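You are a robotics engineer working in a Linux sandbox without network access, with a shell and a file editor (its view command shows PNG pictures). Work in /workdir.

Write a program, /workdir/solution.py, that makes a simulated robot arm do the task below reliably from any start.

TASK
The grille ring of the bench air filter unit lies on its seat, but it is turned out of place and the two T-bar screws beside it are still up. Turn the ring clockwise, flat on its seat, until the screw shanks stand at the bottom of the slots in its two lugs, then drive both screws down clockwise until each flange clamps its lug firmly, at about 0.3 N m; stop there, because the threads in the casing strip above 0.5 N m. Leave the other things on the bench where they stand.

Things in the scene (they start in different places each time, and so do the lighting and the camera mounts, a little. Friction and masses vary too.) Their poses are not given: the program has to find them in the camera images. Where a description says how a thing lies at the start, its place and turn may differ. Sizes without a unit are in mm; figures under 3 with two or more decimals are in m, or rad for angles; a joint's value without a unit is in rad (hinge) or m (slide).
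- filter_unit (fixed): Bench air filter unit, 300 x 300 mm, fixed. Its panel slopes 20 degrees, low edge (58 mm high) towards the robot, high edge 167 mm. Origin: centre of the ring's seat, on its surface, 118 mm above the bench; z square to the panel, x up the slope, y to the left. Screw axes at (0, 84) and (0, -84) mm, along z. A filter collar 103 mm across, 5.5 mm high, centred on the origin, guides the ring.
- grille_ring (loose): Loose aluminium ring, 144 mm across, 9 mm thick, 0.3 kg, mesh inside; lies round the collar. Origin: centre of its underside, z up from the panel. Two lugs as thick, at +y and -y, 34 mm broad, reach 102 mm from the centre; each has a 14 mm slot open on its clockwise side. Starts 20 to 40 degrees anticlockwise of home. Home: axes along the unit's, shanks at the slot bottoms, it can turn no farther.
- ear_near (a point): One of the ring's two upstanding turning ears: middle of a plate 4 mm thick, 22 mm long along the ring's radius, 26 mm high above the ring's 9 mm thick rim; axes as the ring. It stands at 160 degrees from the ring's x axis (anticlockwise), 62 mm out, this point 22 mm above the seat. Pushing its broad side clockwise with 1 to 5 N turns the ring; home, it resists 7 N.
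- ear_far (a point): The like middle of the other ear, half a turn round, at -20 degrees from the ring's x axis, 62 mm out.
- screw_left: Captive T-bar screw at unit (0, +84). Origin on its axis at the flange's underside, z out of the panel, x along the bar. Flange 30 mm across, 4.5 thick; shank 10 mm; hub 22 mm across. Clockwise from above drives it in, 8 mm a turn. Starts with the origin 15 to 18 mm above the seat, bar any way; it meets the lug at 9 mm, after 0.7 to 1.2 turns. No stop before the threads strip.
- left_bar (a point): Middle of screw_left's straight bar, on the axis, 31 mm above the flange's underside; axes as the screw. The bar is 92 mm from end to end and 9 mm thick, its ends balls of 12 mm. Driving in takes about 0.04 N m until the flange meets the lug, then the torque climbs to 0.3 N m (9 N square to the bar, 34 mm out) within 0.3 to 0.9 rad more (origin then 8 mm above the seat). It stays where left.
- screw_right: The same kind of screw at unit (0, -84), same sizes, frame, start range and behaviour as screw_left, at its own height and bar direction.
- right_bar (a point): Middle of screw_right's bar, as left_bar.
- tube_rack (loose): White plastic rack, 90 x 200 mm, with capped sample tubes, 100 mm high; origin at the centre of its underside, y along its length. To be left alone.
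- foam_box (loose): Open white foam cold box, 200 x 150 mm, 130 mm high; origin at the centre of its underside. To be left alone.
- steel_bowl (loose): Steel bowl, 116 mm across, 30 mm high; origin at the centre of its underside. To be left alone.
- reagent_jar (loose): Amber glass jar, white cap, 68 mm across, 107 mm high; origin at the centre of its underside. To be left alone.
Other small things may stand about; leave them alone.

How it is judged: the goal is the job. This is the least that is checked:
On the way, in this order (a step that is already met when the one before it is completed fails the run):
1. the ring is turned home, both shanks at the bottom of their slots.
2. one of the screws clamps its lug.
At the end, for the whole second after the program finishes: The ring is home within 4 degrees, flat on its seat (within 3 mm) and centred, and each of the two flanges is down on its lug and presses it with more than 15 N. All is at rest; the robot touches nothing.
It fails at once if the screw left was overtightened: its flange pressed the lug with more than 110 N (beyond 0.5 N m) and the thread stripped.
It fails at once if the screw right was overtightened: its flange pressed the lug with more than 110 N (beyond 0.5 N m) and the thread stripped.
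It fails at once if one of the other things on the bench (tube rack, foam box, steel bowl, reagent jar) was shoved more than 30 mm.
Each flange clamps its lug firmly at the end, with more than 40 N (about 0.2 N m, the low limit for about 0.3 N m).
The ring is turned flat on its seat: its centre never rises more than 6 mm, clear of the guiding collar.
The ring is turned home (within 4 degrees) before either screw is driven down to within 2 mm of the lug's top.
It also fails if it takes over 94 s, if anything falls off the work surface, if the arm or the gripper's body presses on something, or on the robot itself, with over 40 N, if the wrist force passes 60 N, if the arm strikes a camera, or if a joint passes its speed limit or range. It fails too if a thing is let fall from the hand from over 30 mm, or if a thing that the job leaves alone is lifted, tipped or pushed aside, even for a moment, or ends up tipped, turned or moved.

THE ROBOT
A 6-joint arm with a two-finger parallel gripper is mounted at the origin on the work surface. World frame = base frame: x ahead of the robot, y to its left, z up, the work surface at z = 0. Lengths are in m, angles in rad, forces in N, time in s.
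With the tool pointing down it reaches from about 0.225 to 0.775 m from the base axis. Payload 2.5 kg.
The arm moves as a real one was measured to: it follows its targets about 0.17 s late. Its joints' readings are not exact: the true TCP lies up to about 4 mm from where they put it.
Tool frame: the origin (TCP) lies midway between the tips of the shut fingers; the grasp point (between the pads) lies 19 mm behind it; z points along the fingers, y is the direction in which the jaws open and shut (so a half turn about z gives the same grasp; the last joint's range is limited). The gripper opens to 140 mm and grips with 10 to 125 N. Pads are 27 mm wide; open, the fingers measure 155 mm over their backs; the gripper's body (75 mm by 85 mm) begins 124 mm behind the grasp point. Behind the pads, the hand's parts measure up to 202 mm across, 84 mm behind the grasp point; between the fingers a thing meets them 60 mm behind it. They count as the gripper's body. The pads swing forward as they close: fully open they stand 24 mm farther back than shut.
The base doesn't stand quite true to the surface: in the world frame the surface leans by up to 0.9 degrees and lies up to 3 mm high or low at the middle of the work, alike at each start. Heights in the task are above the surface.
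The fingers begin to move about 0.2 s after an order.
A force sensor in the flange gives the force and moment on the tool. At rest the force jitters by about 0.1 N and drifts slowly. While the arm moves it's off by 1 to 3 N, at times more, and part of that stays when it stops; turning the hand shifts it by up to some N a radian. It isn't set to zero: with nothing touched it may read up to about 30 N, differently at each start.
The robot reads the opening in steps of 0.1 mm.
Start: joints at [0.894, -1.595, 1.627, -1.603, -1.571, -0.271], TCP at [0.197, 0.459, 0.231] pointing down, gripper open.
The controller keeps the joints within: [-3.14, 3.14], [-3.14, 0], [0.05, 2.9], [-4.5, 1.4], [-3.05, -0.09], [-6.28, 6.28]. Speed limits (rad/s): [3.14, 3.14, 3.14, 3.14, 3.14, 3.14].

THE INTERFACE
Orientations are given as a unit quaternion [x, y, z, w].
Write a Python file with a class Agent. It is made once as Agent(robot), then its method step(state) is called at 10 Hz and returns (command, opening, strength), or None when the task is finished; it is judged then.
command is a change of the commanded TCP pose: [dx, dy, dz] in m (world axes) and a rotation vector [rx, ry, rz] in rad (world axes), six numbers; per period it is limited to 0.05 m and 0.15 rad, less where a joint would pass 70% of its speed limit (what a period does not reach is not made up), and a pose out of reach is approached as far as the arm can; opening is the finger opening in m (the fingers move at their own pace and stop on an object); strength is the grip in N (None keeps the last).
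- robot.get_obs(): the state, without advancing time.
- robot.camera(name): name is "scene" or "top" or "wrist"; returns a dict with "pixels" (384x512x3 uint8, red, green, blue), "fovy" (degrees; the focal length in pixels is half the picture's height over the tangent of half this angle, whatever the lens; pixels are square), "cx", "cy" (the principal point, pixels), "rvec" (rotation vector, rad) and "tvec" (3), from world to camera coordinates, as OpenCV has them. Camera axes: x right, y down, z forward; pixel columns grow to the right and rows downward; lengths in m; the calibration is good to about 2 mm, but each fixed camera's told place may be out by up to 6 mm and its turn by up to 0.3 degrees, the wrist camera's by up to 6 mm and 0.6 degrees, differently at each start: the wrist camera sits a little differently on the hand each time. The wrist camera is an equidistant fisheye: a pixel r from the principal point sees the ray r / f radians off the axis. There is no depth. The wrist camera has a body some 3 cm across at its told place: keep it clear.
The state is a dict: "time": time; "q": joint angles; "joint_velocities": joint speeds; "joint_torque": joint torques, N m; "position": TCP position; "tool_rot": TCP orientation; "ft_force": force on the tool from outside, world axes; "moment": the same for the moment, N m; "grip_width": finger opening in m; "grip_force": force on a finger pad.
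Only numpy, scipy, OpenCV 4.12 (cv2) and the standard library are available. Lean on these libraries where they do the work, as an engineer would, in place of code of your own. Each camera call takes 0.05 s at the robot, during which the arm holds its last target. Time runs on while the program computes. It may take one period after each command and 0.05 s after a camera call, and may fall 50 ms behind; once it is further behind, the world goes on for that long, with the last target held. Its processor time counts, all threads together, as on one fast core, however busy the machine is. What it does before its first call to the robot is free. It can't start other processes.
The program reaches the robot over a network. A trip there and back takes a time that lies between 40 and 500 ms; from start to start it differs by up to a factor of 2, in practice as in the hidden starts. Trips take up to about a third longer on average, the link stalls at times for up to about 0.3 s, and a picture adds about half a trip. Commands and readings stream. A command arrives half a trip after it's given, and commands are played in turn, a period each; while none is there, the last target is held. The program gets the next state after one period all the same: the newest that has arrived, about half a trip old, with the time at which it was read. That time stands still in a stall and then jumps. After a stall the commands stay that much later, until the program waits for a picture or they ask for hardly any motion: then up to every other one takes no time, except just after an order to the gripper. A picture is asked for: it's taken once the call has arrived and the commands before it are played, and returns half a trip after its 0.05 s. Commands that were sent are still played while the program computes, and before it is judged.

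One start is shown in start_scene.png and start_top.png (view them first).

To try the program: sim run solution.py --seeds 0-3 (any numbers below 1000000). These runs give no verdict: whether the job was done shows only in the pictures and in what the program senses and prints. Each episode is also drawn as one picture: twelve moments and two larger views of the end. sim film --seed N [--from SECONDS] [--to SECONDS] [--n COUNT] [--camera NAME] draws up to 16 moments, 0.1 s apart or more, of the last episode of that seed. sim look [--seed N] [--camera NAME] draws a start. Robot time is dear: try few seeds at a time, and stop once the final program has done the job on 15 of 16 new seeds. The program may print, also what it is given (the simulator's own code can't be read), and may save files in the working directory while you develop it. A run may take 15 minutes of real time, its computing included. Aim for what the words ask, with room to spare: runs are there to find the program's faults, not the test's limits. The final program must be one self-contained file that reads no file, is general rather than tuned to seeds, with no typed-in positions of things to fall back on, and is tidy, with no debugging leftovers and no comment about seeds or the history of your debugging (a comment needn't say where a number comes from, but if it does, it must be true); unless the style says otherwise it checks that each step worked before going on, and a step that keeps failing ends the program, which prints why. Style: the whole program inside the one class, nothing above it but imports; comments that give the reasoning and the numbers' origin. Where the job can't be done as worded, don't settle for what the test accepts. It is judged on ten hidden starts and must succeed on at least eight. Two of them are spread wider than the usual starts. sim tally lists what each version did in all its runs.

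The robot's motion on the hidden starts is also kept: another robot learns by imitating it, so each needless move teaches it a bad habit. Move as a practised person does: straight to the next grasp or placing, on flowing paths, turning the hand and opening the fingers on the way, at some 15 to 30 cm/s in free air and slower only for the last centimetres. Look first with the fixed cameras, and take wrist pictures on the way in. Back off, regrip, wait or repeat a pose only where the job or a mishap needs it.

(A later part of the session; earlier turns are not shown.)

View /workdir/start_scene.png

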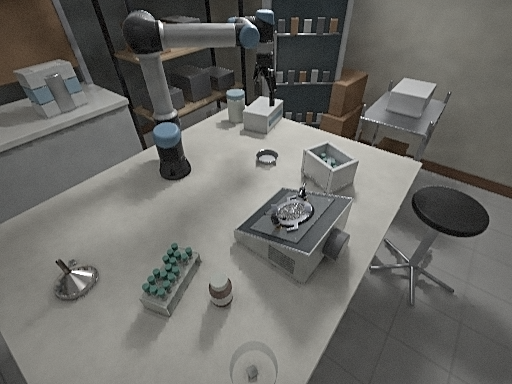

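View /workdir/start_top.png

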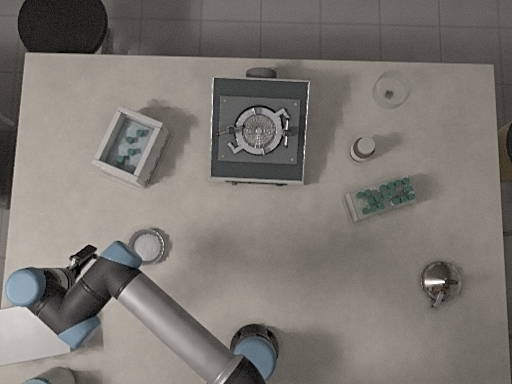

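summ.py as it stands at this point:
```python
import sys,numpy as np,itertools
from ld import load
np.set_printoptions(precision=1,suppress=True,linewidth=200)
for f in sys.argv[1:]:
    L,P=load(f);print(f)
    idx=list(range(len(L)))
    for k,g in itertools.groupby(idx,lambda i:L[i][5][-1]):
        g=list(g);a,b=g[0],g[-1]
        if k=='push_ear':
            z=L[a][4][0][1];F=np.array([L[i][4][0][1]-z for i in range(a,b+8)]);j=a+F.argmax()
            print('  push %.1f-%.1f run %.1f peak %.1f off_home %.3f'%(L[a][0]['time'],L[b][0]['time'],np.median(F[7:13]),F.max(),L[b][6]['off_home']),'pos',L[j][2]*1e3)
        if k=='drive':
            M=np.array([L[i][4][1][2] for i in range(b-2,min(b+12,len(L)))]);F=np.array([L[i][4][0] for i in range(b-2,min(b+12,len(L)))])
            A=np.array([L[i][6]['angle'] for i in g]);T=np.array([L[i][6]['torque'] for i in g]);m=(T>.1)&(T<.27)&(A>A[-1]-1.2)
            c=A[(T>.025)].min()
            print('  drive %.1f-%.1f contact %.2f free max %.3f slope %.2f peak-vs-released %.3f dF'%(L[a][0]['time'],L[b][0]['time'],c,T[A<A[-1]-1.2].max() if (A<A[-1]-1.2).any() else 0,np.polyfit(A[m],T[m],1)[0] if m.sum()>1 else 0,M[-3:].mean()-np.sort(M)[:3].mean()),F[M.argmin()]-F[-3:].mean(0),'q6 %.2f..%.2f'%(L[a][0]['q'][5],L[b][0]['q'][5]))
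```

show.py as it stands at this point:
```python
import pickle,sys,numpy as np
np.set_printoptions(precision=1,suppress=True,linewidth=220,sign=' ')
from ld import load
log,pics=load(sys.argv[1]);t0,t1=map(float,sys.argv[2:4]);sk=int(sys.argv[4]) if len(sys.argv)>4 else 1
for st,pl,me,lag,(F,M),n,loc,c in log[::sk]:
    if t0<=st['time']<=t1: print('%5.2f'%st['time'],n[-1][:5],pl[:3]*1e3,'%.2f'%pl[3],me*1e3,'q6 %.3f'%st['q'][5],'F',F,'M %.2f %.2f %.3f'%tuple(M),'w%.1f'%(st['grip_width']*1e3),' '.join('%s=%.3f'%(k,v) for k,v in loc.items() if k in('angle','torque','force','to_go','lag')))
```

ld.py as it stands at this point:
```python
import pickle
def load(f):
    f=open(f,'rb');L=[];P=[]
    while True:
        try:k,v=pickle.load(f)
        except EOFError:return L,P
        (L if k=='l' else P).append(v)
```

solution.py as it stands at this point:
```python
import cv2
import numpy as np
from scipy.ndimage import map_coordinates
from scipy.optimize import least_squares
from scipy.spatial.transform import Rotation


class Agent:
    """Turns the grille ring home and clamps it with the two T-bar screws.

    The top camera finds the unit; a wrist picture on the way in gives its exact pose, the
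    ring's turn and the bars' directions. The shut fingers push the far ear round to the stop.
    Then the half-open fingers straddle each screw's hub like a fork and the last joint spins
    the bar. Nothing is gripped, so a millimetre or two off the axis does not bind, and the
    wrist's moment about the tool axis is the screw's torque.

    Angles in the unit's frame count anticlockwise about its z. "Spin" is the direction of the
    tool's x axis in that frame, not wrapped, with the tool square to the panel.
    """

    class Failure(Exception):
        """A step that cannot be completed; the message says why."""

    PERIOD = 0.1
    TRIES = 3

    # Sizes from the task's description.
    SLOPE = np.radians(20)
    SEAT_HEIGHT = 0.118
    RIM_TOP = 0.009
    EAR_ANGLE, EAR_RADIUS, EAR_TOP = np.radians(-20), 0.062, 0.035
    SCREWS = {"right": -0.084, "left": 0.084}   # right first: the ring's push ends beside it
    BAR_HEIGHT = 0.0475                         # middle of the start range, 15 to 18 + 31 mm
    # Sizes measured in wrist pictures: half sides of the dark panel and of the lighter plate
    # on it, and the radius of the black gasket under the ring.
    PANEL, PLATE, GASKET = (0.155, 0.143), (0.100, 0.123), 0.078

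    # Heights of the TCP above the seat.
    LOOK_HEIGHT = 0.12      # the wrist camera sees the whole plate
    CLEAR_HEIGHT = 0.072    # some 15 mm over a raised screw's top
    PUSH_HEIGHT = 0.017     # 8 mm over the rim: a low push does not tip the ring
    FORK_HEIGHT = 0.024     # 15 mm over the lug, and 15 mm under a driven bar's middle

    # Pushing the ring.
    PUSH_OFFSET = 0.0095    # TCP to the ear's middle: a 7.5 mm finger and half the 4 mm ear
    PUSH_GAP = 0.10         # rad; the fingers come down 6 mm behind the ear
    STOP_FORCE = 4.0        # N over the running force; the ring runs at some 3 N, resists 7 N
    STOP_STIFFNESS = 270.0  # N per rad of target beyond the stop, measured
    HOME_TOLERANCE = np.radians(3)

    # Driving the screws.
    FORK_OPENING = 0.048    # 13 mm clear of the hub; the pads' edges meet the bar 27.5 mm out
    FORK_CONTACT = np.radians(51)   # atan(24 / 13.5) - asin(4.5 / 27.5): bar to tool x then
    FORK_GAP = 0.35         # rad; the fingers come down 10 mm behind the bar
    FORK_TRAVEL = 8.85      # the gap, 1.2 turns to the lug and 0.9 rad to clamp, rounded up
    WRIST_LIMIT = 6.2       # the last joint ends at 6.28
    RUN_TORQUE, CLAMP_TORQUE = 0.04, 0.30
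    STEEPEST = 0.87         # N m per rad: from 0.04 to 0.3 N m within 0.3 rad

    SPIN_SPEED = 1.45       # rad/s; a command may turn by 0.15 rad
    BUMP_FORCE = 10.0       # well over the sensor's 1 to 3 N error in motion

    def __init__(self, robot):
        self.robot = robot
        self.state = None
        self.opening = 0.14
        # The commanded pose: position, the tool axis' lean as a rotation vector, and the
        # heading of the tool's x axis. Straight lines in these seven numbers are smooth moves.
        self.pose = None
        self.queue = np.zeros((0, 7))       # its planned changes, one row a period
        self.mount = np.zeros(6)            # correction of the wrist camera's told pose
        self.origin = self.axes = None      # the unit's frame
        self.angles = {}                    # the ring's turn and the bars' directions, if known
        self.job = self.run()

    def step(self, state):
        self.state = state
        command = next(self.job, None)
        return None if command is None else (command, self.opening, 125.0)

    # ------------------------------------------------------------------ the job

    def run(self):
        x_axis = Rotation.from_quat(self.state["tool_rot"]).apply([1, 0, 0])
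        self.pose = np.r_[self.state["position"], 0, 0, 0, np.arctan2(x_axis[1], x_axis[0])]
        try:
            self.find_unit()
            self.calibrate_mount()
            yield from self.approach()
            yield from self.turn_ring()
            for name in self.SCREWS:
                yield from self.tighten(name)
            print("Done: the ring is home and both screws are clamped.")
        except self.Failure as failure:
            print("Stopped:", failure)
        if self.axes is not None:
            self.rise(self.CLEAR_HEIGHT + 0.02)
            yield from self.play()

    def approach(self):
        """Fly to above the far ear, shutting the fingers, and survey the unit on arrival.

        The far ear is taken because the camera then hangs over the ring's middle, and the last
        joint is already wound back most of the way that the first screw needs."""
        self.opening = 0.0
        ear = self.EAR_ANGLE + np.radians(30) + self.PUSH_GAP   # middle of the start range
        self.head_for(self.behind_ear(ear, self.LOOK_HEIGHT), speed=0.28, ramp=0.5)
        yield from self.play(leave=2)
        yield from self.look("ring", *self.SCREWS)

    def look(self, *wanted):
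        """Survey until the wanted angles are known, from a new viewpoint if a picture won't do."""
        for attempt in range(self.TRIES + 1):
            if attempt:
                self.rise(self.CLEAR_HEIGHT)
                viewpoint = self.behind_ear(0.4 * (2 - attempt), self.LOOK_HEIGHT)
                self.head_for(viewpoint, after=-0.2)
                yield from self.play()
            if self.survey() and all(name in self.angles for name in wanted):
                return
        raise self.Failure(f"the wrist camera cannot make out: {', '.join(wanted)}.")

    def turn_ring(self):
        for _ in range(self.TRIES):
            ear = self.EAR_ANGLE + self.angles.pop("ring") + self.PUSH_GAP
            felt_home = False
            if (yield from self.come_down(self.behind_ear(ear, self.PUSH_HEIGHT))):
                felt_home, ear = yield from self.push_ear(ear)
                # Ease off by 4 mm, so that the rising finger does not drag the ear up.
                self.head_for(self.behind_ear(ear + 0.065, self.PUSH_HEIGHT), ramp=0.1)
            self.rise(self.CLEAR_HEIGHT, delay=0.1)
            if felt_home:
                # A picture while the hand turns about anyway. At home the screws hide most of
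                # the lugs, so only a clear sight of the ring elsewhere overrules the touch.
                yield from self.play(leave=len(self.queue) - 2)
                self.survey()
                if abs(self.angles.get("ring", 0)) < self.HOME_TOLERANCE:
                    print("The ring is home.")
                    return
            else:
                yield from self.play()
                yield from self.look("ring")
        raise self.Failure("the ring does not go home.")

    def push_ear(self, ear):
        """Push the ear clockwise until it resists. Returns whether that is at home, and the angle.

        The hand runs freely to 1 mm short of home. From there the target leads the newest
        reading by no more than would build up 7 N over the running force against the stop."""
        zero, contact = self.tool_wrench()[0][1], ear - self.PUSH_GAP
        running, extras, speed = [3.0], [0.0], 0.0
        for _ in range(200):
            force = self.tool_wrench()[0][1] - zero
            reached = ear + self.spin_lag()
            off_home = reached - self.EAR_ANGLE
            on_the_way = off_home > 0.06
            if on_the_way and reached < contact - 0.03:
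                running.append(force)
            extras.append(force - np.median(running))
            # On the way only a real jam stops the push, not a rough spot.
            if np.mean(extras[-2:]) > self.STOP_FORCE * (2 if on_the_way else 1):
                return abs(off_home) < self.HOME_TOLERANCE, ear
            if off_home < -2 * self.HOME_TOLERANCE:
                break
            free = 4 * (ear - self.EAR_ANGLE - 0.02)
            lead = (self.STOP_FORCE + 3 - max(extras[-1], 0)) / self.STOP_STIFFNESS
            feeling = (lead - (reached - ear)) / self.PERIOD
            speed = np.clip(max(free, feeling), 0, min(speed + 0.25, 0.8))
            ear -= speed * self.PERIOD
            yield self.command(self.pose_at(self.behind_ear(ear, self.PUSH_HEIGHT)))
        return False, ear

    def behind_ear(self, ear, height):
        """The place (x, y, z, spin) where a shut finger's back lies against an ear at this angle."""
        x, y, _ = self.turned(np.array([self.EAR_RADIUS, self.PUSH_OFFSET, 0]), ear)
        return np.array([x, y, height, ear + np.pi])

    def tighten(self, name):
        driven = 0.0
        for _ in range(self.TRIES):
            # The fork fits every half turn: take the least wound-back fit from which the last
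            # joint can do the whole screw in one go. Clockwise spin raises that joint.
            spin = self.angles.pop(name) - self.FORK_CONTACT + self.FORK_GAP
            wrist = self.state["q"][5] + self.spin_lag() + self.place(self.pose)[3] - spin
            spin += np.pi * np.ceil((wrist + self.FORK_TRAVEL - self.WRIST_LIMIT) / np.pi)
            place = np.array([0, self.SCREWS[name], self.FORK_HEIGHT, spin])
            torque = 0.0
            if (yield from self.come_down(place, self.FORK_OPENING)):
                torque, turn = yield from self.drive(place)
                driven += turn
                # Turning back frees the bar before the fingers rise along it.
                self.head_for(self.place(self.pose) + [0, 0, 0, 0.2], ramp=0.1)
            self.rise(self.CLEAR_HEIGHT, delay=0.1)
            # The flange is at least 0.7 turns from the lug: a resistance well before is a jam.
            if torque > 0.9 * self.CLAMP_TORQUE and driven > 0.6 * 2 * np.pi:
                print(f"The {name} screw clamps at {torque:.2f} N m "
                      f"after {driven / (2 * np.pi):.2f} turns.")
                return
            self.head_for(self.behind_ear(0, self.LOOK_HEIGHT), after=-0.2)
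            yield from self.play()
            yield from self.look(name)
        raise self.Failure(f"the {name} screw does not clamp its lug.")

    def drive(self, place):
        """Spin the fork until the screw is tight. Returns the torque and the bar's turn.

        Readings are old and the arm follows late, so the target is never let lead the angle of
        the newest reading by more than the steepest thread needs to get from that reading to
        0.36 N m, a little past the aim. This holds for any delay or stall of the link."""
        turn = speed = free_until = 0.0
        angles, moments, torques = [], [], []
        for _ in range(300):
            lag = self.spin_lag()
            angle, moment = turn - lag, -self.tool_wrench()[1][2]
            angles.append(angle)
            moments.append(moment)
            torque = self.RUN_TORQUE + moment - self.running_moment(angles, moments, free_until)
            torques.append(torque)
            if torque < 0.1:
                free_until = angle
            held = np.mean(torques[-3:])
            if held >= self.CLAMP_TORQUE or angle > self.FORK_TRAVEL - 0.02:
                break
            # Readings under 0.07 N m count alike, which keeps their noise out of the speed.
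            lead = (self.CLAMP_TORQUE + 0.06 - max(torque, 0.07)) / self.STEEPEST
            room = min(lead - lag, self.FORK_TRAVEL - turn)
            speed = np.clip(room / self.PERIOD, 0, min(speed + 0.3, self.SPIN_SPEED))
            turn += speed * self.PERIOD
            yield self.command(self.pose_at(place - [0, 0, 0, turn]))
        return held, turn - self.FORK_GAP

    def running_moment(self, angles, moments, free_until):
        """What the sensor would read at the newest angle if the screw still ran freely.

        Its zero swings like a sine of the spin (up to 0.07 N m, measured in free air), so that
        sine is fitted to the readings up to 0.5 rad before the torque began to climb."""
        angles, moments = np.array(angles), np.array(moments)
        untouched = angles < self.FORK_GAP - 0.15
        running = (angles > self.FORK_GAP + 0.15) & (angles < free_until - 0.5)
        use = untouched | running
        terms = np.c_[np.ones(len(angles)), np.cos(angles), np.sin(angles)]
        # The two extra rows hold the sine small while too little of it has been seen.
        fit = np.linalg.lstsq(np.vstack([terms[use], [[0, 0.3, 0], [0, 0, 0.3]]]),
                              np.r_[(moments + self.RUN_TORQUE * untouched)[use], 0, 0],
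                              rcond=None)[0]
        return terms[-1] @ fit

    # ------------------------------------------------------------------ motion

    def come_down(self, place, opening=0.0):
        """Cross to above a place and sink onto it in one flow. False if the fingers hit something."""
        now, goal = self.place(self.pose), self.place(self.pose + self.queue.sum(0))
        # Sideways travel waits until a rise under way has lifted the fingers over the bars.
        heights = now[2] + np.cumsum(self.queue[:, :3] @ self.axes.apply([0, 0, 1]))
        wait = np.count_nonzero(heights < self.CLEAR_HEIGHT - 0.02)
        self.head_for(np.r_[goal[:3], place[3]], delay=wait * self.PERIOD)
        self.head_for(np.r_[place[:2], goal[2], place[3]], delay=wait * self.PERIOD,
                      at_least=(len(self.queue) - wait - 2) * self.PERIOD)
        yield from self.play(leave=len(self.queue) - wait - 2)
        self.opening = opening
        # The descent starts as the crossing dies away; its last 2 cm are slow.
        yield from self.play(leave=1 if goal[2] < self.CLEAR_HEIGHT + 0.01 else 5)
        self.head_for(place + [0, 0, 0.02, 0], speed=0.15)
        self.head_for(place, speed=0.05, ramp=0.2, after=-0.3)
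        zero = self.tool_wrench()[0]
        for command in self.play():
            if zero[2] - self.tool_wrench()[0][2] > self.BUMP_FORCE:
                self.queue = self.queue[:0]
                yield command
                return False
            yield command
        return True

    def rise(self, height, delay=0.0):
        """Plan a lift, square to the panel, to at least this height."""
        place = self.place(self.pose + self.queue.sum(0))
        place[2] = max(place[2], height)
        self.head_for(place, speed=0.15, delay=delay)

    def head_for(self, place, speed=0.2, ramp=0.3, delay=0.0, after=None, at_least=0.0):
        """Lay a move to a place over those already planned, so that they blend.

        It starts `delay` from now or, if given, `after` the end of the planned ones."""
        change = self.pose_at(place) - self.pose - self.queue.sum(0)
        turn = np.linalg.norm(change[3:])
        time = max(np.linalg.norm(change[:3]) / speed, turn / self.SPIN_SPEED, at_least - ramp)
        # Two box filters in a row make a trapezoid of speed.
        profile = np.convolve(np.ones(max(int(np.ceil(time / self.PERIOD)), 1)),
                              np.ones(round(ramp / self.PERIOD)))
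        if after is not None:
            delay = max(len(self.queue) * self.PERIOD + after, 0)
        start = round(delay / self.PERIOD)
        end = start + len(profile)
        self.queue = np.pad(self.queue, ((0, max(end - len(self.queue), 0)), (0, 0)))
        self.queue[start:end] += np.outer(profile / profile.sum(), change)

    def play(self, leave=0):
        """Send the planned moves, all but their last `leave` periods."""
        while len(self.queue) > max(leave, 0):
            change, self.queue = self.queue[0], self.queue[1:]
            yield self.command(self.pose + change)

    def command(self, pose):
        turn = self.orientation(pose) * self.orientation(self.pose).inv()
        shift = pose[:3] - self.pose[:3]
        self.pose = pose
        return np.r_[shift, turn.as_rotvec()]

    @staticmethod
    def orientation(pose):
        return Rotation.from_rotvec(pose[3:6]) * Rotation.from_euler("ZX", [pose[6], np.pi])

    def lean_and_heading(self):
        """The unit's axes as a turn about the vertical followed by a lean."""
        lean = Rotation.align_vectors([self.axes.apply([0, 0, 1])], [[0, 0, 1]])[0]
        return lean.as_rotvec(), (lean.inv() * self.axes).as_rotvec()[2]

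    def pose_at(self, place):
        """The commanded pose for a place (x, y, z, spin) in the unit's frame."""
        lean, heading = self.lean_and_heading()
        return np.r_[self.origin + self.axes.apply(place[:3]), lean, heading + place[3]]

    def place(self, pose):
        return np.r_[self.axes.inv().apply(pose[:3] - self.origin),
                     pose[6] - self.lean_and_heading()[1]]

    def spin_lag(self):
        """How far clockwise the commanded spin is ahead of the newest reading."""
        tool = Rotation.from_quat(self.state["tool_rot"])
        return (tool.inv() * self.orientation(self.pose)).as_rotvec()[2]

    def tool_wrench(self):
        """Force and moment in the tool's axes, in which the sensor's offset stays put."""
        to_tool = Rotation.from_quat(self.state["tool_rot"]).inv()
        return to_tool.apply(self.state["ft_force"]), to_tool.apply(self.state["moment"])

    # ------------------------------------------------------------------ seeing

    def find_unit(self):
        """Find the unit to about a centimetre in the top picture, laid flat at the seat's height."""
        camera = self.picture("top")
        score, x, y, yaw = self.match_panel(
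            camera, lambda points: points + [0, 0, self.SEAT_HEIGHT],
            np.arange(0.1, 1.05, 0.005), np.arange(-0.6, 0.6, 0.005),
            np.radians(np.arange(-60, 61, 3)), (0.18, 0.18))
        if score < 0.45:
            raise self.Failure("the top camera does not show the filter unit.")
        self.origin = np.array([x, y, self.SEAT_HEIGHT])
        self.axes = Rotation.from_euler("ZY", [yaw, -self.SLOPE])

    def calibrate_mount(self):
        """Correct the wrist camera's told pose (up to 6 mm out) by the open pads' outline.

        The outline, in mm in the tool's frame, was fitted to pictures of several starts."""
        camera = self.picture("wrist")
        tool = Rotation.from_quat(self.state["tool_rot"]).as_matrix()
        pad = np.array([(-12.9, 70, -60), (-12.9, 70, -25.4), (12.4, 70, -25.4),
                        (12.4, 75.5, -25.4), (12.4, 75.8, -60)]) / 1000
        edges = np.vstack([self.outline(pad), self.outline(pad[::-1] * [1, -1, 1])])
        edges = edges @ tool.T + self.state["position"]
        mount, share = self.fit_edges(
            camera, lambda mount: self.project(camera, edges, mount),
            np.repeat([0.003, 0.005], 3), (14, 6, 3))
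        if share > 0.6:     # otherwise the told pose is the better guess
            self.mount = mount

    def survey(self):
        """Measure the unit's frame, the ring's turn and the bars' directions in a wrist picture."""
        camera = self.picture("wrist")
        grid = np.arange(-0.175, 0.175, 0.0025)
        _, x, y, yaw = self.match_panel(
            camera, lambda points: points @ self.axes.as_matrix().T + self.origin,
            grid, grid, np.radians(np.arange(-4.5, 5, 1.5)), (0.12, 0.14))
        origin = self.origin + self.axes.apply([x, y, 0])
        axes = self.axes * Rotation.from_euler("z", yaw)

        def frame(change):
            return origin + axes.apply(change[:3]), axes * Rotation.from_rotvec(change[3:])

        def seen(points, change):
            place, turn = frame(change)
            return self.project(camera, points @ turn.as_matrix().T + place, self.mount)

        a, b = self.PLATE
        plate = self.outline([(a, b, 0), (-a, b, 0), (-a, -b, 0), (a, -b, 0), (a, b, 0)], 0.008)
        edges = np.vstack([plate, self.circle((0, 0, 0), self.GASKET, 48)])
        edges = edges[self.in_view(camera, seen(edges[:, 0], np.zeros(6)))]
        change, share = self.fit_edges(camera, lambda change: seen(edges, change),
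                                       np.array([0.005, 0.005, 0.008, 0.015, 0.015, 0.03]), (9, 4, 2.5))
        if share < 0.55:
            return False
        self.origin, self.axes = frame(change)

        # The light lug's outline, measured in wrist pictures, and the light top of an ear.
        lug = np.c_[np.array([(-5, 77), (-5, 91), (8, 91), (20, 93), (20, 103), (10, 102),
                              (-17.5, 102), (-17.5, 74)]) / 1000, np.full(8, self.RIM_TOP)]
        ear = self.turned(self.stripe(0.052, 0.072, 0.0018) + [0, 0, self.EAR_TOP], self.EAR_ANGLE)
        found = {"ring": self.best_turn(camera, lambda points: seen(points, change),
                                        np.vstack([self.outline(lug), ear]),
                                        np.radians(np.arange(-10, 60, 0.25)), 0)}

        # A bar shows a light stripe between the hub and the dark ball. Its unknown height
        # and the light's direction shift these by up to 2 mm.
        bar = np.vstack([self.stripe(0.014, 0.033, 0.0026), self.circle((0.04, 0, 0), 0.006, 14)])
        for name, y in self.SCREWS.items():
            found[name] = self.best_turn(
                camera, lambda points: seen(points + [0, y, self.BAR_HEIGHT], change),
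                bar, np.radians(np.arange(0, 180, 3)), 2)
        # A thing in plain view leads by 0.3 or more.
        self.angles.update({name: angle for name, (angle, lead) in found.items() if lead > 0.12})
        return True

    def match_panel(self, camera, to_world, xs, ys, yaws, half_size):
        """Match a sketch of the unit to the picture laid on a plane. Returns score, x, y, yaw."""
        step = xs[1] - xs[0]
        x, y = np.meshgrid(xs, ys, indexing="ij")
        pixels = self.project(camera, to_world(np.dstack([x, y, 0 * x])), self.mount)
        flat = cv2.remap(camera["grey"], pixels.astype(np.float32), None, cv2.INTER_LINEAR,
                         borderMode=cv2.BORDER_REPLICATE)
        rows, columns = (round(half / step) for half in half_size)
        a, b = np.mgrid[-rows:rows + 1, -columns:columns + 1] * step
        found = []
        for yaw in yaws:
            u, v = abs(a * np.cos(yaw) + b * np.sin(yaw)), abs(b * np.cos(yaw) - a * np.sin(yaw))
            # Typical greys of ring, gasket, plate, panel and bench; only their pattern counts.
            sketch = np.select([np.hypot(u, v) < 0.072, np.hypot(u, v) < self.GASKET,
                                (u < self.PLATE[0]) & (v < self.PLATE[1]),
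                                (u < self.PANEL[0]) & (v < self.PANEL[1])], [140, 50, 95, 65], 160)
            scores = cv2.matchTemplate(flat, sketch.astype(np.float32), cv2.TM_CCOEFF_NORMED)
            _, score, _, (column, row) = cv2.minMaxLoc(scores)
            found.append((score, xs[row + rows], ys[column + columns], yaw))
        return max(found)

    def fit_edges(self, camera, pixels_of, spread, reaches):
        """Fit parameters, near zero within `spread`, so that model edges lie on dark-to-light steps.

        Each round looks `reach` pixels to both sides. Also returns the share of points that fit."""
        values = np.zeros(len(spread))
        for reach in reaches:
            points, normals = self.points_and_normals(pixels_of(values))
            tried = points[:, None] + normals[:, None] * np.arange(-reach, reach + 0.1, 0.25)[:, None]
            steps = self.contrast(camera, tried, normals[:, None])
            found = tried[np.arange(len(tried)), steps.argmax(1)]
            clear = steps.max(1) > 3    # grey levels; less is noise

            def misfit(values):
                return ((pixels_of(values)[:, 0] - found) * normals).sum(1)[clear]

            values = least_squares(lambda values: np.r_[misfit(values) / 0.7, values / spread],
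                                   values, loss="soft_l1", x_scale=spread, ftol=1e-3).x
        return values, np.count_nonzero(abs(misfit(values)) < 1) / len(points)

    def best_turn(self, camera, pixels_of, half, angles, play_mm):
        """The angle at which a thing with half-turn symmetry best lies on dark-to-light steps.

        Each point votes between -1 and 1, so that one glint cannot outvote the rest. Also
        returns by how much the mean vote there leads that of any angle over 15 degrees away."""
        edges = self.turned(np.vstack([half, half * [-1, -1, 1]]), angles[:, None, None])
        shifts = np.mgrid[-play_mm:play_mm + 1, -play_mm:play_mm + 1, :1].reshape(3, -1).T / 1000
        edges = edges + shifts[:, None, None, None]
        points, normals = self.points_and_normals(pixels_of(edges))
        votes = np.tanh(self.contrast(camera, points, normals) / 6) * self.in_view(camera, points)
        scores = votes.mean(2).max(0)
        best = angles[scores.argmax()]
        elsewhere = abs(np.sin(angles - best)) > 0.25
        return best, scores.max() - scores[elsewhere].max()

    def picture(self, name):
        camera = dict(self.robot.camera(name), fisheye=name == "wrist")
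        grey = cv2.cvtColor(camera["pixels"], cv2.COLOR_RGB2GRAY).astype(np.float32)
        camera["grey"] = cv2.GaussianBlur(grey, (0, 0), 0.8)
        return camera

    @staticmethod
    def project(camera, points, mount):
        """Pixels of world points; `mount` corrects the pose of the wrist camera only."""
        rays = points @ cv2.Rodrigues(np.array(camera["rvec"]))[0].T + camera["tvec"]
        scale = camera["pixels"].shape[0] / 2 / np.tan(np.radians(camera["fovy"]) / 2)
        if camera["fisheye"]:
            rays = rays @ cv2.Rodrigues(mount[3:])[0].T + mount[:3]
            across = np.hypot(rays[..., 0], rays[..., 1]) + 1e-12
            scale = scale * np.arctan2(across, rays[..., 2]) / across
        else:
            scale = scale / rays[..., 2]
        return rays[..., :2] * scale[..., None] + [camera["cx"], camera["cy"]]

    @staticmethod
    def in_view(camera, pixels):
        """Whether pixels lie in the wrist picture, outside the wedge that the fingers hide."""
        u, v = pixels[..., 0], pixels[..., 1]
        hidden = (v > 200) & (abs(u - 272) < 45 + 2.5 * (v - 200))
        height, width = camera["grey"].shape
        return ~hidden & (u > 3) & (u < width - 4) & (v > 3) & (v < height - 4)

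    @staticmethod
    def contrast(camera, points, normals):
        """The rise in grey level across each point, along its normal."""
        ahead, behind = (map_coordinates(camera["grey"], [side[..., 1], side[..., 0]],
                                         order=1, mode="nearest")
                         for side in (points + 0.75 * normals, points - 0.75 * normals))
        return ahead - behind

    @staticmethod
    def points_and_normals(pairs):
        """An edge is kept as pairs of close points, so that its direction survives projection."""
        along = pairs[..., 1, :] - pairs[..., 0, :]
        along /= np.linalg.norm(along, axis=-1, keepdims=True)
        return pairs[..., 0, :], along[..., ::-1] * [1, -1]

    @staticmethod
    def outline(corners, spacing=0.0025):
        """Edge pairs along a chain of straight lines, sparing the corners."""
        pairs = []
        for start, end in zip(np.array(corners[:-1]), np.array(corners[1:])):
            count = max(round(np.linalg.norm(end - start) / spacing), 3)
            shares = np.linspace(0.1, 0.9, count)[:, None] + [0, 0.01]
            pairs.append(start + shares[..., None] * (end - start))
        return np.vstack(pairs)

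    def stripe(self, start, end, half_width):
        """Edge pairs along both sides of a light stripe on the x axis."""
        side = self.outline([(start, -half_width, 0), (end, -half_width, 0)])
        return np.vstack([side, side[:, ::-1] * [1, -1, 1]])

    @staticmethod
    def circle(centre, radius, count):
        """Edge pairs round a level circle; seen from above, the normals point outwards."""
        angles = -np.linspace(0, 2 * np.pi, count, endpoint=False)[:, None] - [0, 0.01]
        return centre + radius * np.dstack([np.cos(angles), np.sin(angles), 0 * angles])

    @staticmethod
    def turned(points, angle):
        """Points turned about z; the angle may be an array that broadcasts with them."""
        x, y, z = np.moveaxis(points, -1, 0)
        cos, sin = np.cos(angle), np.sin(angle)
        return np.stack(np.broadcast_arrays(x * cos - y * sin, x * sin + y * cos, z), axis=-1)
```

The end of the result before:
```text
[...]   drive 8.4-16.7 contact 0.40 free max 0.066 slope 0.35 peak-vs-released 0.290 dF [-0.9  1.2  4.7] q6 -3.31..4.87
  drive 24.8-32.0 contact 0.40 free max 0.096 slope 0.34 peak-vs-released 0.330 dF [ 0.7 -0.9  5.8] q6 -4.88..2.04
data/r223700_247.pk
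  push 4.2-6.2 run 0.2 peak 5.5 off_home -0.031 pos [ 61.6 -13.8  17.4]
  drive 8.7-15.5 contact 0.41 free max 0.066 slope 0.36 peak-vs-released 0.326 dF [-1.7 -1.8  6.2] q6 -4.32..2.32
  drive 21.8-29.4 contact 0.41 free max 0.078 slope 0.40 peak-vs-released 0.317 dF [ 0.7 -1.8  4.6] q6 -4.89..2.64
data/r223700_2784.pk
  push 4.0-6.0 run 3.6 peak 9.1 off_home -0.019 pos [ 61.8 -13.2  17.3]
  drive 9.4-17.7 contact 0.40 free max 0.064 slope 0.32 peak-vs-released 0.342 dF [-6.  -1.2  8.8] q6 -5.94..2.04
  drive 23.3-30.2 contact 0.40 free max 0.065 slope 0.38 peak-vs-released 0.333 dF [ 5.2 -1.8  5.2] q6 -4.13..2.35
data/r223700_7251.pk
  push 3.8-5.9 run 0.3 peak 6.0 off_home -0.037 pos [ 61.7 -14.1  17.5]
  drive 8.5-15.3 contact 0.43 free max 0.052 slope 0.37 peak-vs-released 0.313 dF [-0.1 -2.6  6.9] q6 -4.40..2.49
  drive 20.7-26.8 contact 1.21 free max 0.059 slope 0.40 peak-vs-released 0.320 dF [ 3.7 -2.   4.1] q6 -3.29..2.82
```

```bash
cd /workdir; python3 - <<'E'
s=open('solution.py').read()
def rep(a,b):
    global s
    assert s.count(a)==1,a
    s=s.replace(a,b)
def between(a,b,new):
    global s
    i=s.index(a);j=s.index(b);s=s[:i]+new+s[j:]
rep("    FORK_HEIGHT = 0.024     # 15 mm over the lug, and 15 mm under a driven bar's middle\n",
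    "    FORK_HEIGHT = 0.030     # well under a raised bar; still 9 mm over the lug when driven\n")
rep("    FORK_TRAVEL = 8.85      # the gap, 1.2 turns to the lug and 0.9 rad to clamp, rounded up\n",
    "    FORK_TRAVEL = 9.0       # the gap, 1.2 turns to the lug, 0.9 rad to clamp, and some flex\n")
rep("    RUN_TORQUE, CLAMP","    PITCH = 0.008 / (2 * np.pi)\n    RUN_TORQUE, CLAMP")
rep("                return abs(off_home) < self.HOME_TOLERANCE, ear\n            if off_home < -2 * self.HOME_TOLERANCE:\n",
"                flex = force / self.STOP_STIFFNESS\n                return off_home + flex < self.HOME_TOLERANCE, ear\n            if off_home < -0.13:    # 8 mm past home: the finger has missed the ear\n")
rep("        self.head_for(self.behind_ear(ear, self.LOOK_HEIGHT), speed=0.28, ramp=0.5)\n",
"        # Base and hand both turn; 2.6 s keeps the last joint under 70% of its speed limit.\n        self.head_for(self.behind_ear(ear, self.LOOK_HEIGHT), speed=0.28, ramp=0.5, at_least=2.6)\n")
between("            # The fork fits every half turn","            torque = 0.0\n",'''            spin = self.angles.pop(name) - self.FORK_CONTACT + self.FORK_GAP
            place = np.array([0, self.SCREWS[name], self.FORK_HEIGHT, spin])
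            # The fork fits every half turn: take the least wound-back fit from which the last
            # joint can do the whole screw in one go.
            excess = self.wrist_at(place) + self.FORK_TRAVEL - self.WRIST_LIMIT
            place[3] += np.pi * np.ceil(excess / np.pi)
''')
rep('''        turn = speed = free_until = 0.0
''','''        travel = min(self.FORK_TRAVEL, self.WRIST_LIMIT - self.state["q"][5] - self.spin_lag())
        turn = speed = free_until = 0.0
''')
rep("angle > self.FORK_TRAVEL - 0.02","angle > travel - 0.02")
rep("self.FORK_TRAVEL - turn)","travel - turn)")
rep("            yield self.command(self.pose_at(place - [0, 0, 0, turn]))","            # The hand sinks with the screw, so that the bar does not rub down the pads.\n            yield self.command(self.pose_at(place - [0, 0, self.PITCH * turn, turn]))")
rep('''    def spin_lag(self):''','''    def wrist_at(self, place):
        """About where the last joint will stand at a place.

        It rises with clockwise spin, and with the base's swing to the left, which is judged at
        the wrist, some 0.3 m behind the TCP."""
        pose, back = self.pose_at(place), self.axes.apply([0, 0, 0.3])
        here, there = self.state["position"] + back, pose[:3] + back
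        swing = np.arctan2(there[1], there[0]) - np.arctan2(here[1], here[0])
        return self.state["q"][5] + self.spin_lag() + self.pose[6] - pose[6] + swing

    def spin_lag(self):''')
open('solution.py','w').write(s)
E
cat > extra1.txt <<'E'

_B2 = Agent
class Agent(_B2):
    def drive(s, place):
        r = yield from super().drive(place)
        s._last = s.place(s.pose)[3] + s.FORK_CONTACT - 0.13
        return r
    def tighten(s, name):
        yield from super().tighten(name)
        if name == 'right': s._r = s._last
        else:
            s.angles['right'] = s._r; s.FORK_HEIGHT = 0.022; s.FORK_TRAVEL = 1.2
            spin = s._r - s.FORK_CONTACT + s.FORK_GAP
            spin += np.pi*np.round((s.place(s.pose)[3]-spin)/np.pi)
            p = np.array([0, -0.084, 0.022, spin])
            yield from s.come_down(p, s.FORK_OPENING)
            print('recheck', (yield from s.drive(p)))
            s.head_for(s.place(s.pose) + [0, 0, 0, 0.2], ramp=0.1); s.rise(s.CLEAR_HEIGHT, delay=0.1)
E
cat > extra2.txt <<'E'

_B2 = Agent
class Agent(_B2):
    _q = []
    def step(s, st):
        s._q.append(st)
        return super().step(s._q[max(len(s._q)-6, 0)])
E
cat solution.py wrap.txt extra1.txt > dev.py; sim run dev.py --seeds 5; f=$(ls -t data/r*|head -1); python3 summ.py $f; python3 show.py $f 0 100 | tail -32 | cut -c1-200
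cat solution.py wrap.txt extra2.txt > dev.py; sim run dev.py --seeds 6; python3 summ.py $(ls -t data/r*|head -1)
python3 - <<'E'
import glob,numpy as np
from ld import load
from solution import Agent
from scipy.spatial.transform import Rotation as R
class Rb:
    def camera(s,n): return s.c
for f in sorted(glob.glob('data/r*')):
    L,P=load(f);r=Rb();a=Agent(r)
    for p in P[2:4]:
        r.c=p[1];a.origin=p[3];a.axes=R.from_quat(p[4]);a.mount=p[5];a.angles={};a.survey();c=a.picture('wrist')
        sp=np.vstack([a.turned(a.stripe(.016,.046,.0009)+[0,0,.008],k*np.pi/12) for k in range(12)])
        g=a.angles['ring'];b=a.best_turn(c,lambda q:a.project(c,q@a.axes.as_matrix().T+a.origin,a.mount),sp,g+np.radians(np.r_[np.arange(-6,6,.1),22]),1)
        print(f,'lug %.2f spokes %.2f'%(np.degrees(g),np.degrees(b[0])))
E
```

```text
seed 5: ran (26.03 s, 0.35 s of it while the program computed)
  peaks (forces smoothed over 0.04 s; joint_speed as a share of its limit): {'wrist_N': 6.74, 'joint_speed': 0.53}
  printed:
    coarse [620. -70. 118.] mount share 1.00
    /workdir/data/r223791_1041.pk mount [ 2.1 -3.6 -0.2  0.7 -1.5 10.4]
    survey t=2.9 True [620.4 -65.2 119.3] [ -5.7 -19.9   0. ] 21.5(0.49) 42.0(0.53) 174.0(0.44) share 0.89
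    survey t=6.8 True [619.8 -66.  119.7] [ -5.5 -19.8  -0.3] 0.8(0.13) 42.0(0.34) 174.0(0.20) share 0.89
    The ring is home.
    survey t=11.4 True [620.3 -65.4 119.2] [ -5.7 -20.   -0.1] 1.0(0.30) 12.0(0.57) 174.0(0.60) share 0.94
    survey t=18.1 True [620.3 -65.3 119.3] [ -5.6 -20.   -0.2] 1.0(0.30) 120.0(0.51) 174.0(0.56) share 0.93
    survey t=24.1 True [620.3 -65.1 119. ] [ -5.7 -20.1  -0.4] 1.2(0.35) 36.0(0.54) 174.0(0.53) share 0.92
    Stopped: the right screw does not clamp its lug.
seed 5 drawn, picture: /workdir/pics/film_15_5.png
1 run
data/r223791_1041.pk
  push 4.4-6.5 run 3.2 peak 8.1 off_home -0.033 pos [ 61.6 -14.1  17.4]
  drive 8.5-10.0 contact 0.28 free max 0.000 slope 0.39 peak-vs-released 0.169 dF [-0.9  2.6 -0.3] q6 -3.76..-2.94
  drive 12.8-16.1 contact 0.09 free max 0.066 slope 0.16 peak-vs-released 0.095 dF [0.9 1.6 0.2] q6 -3.23..-1.68
  drive 20.1-22.8 contact 0.59 free max 0.017 slope 0.25 peak-vs-released 0.111 dF [-0.3  1.4 -1.3] q6 -5.12..-3.34
21.25 drive [  0.  -84.   28.6] 3.57 [ -0.2 -84.1  28.9] q6 -4.319 F [ 7.4 -8.7  0.2] M -0.06 1.44 0.397 w48.0 lag=0.231 angle=0.795 torque=0.043
21.35 drive [  0.  -84.   28.5] 3.48 [ -0.2 -84.2  28.8] q6 -4.216 F [ 6.5 -8.   0.6] M 0.05 1.47 0.359 w48.0 lag=0.230 angle=0.898 torque=0.085
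21.45 drive [ -0.  -84.   28.4] 3.42 [ -0.2 -84.1  28.6] q6 -4.113 F [ 6.4 -9.7  2.3] M 0.15 1.48 0.330 w48.0 lag=0.213 angle=1.001 torque=0.117
21.55 drive [ -0.  -84.   28.2] 3.32 [ -0.2 -84.1  28.5] q6 -4.014 F [ 6.8 -9.9  1.1] M 0.26 1.53 0.343 w48.0 lag=0.180 angle=1.100 torque=0.107
21.65 drive [ -0.  -84.   28.1] 3.24 [ -0.3 -84.1  28.4] q6 -3.928 F [  6.1 -10.1   1.3] M 0.38 1.53 0.327 w48.0 lag=0.190 angle=1.187 torque=0.124
21.75 drive [ -0.  -84.   28.1] 3.19 [ -0.3 -84.1  28.3] q6 -3.847 F [  4.9 -10.8   0.9] M 0.47 1.54 0.299 w48.0 lag=0.191 angle=1.268 torque=0.153
21.85 drive [ -0. -84.  28.] 3.13 [ -0.3 -84.1  28.2] q6 -3.760 F [ 3.9 -9.9  1.6] M 0.48 1.49 0.275 w48.0 lag=0.152 angle=1.354 torque=0.179
21.95 drive [  0.  -84.   27.9] 3.07 [ -0.3 -84.1  28.1] q6 -3.684 F [  3.2 -11.2   1.8] M 0.57 1.40 0.267 w48.0 lag=0.132 angle=1.430 torque=0.188
22.05 drive [  0.  -84.   27.9] 3.05 [ -0.3 -84.1  28. ] q6 -3.623 F [  2.3 -10.4   1.2] M 0.60 1.35 0.227 w48.0 lag=0.137 angle=1.491 torque=0.228
22.15 drive [ -0.  -84.   27.9] 3.01 [ -0.3 -84.   27.9] q6 -3.564 F [ 2.4 -9.2  0.8] M 0.58 1.39 0.214 w48.0 lag=0.092 angle=1.551 torque=0.241
22.25 drive [ -0.  -84.   27.8] 2.99 [ -0.3 -84.   27.8] q6 -3.512 F [ 1.8 -9.5  1.3] M 0.60 1.31 0.184 w48.0 lag=0.085 angle=1.602 torque=0.271
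22.35 drive [ -0.  -84.   27.8] 2.95 [ -0.3 -84.   27.8] q6 -3.476 F [ 1.2 -9.7  1. ] M 0.69 1.26 0.184 w48.0 lag=0.065 angle=1.639 torque=0.271
22.45 drive [  0.  -84.   27.7] 2.91 [ -0.3 -84.   27.7] q6 -3.442 F [ 1.7 -9.9  1.3] M 0.70 1.24 0.193 w48.0 lag=0.069 angle=1.672 torque=0.262
22.55 drive [ -0.  -84.   27.7] 2.88 [ -0.3 -84.   27.7] q6 -3.413 F [  1.8 -10.6   1.5] M 0.73 1.29 0.195 w48.0 lag=0.084 angle=1.701 torque=0.260
22.65 drive [  0.  -84.   27.7] 2.88 [ -0.3 -84.   27.7] q6 -3.378 F [ 0.9 -9.5  1. ] M 0.73 1.24 0.169 w48.0 lag=0.080 angle=1.736 torque=0.286
22.75 drive [  0.  -84.   27.6] 2.85 [ -0.3 -84.   27.6] q6 -3.341 F [ 0.6 -9.7  1.6] M 0.76 1.22 0.158 w48.0 lag=0.047 angle=1.773 torque=0.297
22.85 play [  0.  -84.   27.6] 2.95 [ -0.3 -84.   27.6] q6 -3.313 F [ 0.7 -9.5  1.4] M 0.75 1.19 0.130 w48.0 
22.95 play [ -0.  -84.   32.6] 3.05 [ -0.3 -84.   27.5] q6 -3.294 F [ 0.5 -9.5  1.4] M 0.79 1.17 0.151 w48.0 
23.05 play [ -0.  -84.   42.4] 3.05 [ -0.2 -84.   27.6] q6 -3.302 F [-1.  -9.7  2. ] M 0.70 0.76 0.177 w48.0 
23.15 play [ -0.  -84.   57.2] 3.05 [ -0.1 -84.   28.6] q6 -3.364 F [-0.5 -9.9  2.5] M 0.65 0.60 0.183 w48.0 
23.25 play [  3.  -79.5  69.4] 3.05 [ -0.2 -84.   33. ] q6 -3.429 F [-0.2 -9.9  2.1] M 0.58 0.65 0.205 w48.0 
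23.35 play [  8.9 -70.6  78.9] 3.06 [ -0.1 -84.   41.9] q6 -3.458 F [ -0.2 -10.1   2.6] M 0.57 0.65 0.208 w48.0 
23.45 play [ 17.7 -57.3  85.7] 3.08 [  0.7 -83.   54. ] q6 -3.470 F [ -0.2 -10.    3. ] M 0.61 0.72 0.236 w48.0 
23.55 play [ 26.6 -43.9  92.6] 3.09 [  3.5 -79.1  65.7] q6 -3.470 F [  1.9 -10.3   2.7] M 0.61 0.77 0.241 w48.0 
23.65 play [ 35.4 -30.6  99.4] 3.10 [  8.9 -71.2  75.6] q6 -3.463 F [  1.4 -11.4   2.3] M 0.69 0.70 0.259 w48.0 
23.75 play [ 44.3 -17.2 106.3] 3.12 [ 16.5 -59.8  83.5] q6 -3.450 F [  0.7 -11.4   2.7] M 0.65 0.70 0.247 w48.0 
23.85 play [ 53.1  -3.9 113.1] 3.13 [ 24.9 -47.1  90.7] q6 -3.435 F [ 0.9 -9.9  3.2] M 0.59 0.74 0.266 w48.0 
23.95 play [  59.     5.   117.7] 3.14 [ 33.6 -33.9  97.6] q6 -3.420 F [  1.8 -10.9   1.7] M 0.57 0.77 0.278 w48.0 
24.05 play [  62.     9.5  120. ] 3.14 [ 42.4 -20.6 104.5] q6 -3.405 F [  0.6 -10.7   1.8] M 0.59 0.75 0.271 w48.0 
24.15 play [  62.3    8.9  120.2] 3.14 [ 50.9  -8.8 111.1] q6 -3.391 F [  0.8 -11.3   2.1] M 0.54 0.71 0.272 w48.0 
24.47 play [  62.3    8.9  120.2] 3.14 [  61.8    8.2  119.8] q6 -3.373 F [ 1.3 -9.8  2.6] M 0.50 0.77 0.289 w48.0 
24.57 play [  62.3    8.9  120.2] 3.14 [  62.2    8.7  120.1] q6 -3.373 F [  1.4 -10.1   2.8] M 0.53 0.79 0.300 w48.0 
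seed 6: ran (61.85 s, 0.14 s of it while the program computed)
  peaks (forces smoothed over 0.04 s; joint_speed as a share of its limit): {'wrist_N': 11.71, 'joint_speed': 0.55}
  printed:
    coarse [515. -45. 118.] mount share 0.93
    /workdir/data/r223818_2692.pk mount [ 1.9  1.5 -5.1 -4.5 -1.4 -0.7]
    survey t=2.1 True [510.6 -39.8 119.6] [ -3.3 -19.5  -0. ] 27.8(0.50) 162.0(0.52) 87.0(0.59) share 0.88
    survey t=8.0 True [510.5 -40.1 120.2] [ -3.2 -19.8  -0.5] 1.0(0.22) 162.0(0.50) 87.0(0.67) share 0.90
    The ring is home.
    The right screw clamps at 0.31 N m after 1.22 turns.
    The left screw clamps at 0.30 N m after 1.00 turns.
    Done: the ring is home and both screws are clamped.
seed 6 drawn, picture: /workdir/pics/film_16_6.png
1 run
data/r223818_2692.pk
  push 3.5-7.7 run 0.7 peak 7.6 off_home -0.036 pos [ 61.7 -14.   16.3]
  drive 9.7-31.9 contact 1.37 free max 0.073 slope 0.30 peak-vs-released 0.408 dF [-3.9 -3.1 -8.7] q6 -2.86..5.09
  drive 39.8-59.1 contact 0.30 free max 0.229 slope 0.34 peak-vs-released 0.014 dF [-0.3  0.2  0.5] q6 -3.97..2.31
data/r223578_3235.pk lug 35.25 spokes 34.45
data/r223578_3235.pk lug 1.00 spokes -0.00
data/r223700_247.pk lug 22.00 spokes 26.70
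data/r223700_247.pk lug 1.00 spokes 1.00
data/r223700_2784.pk lug 24.25 spokes 23.35
data/r223700_2784.pk lug 0.75 spokes -0.05
data/r223700_674.pk lug 29.25 spokes 28.25
data/r223700_674.pk lug 1.00 spokes 0.40
data/r223700_7251.pk lug 24.50 spokes 24.30
data/r223700_7251.pk lug 0.75 spokes -0.05
data/r223791_1041.pk lug 21.50 spokes 21.40
data/r223791_1041.pk lug 0.75 spokes -0.05
data/r223818_2692.pk lug 27.75 spokes 26.55
data/r223818_2692.pk lug 1.00 spokes 0.20
```

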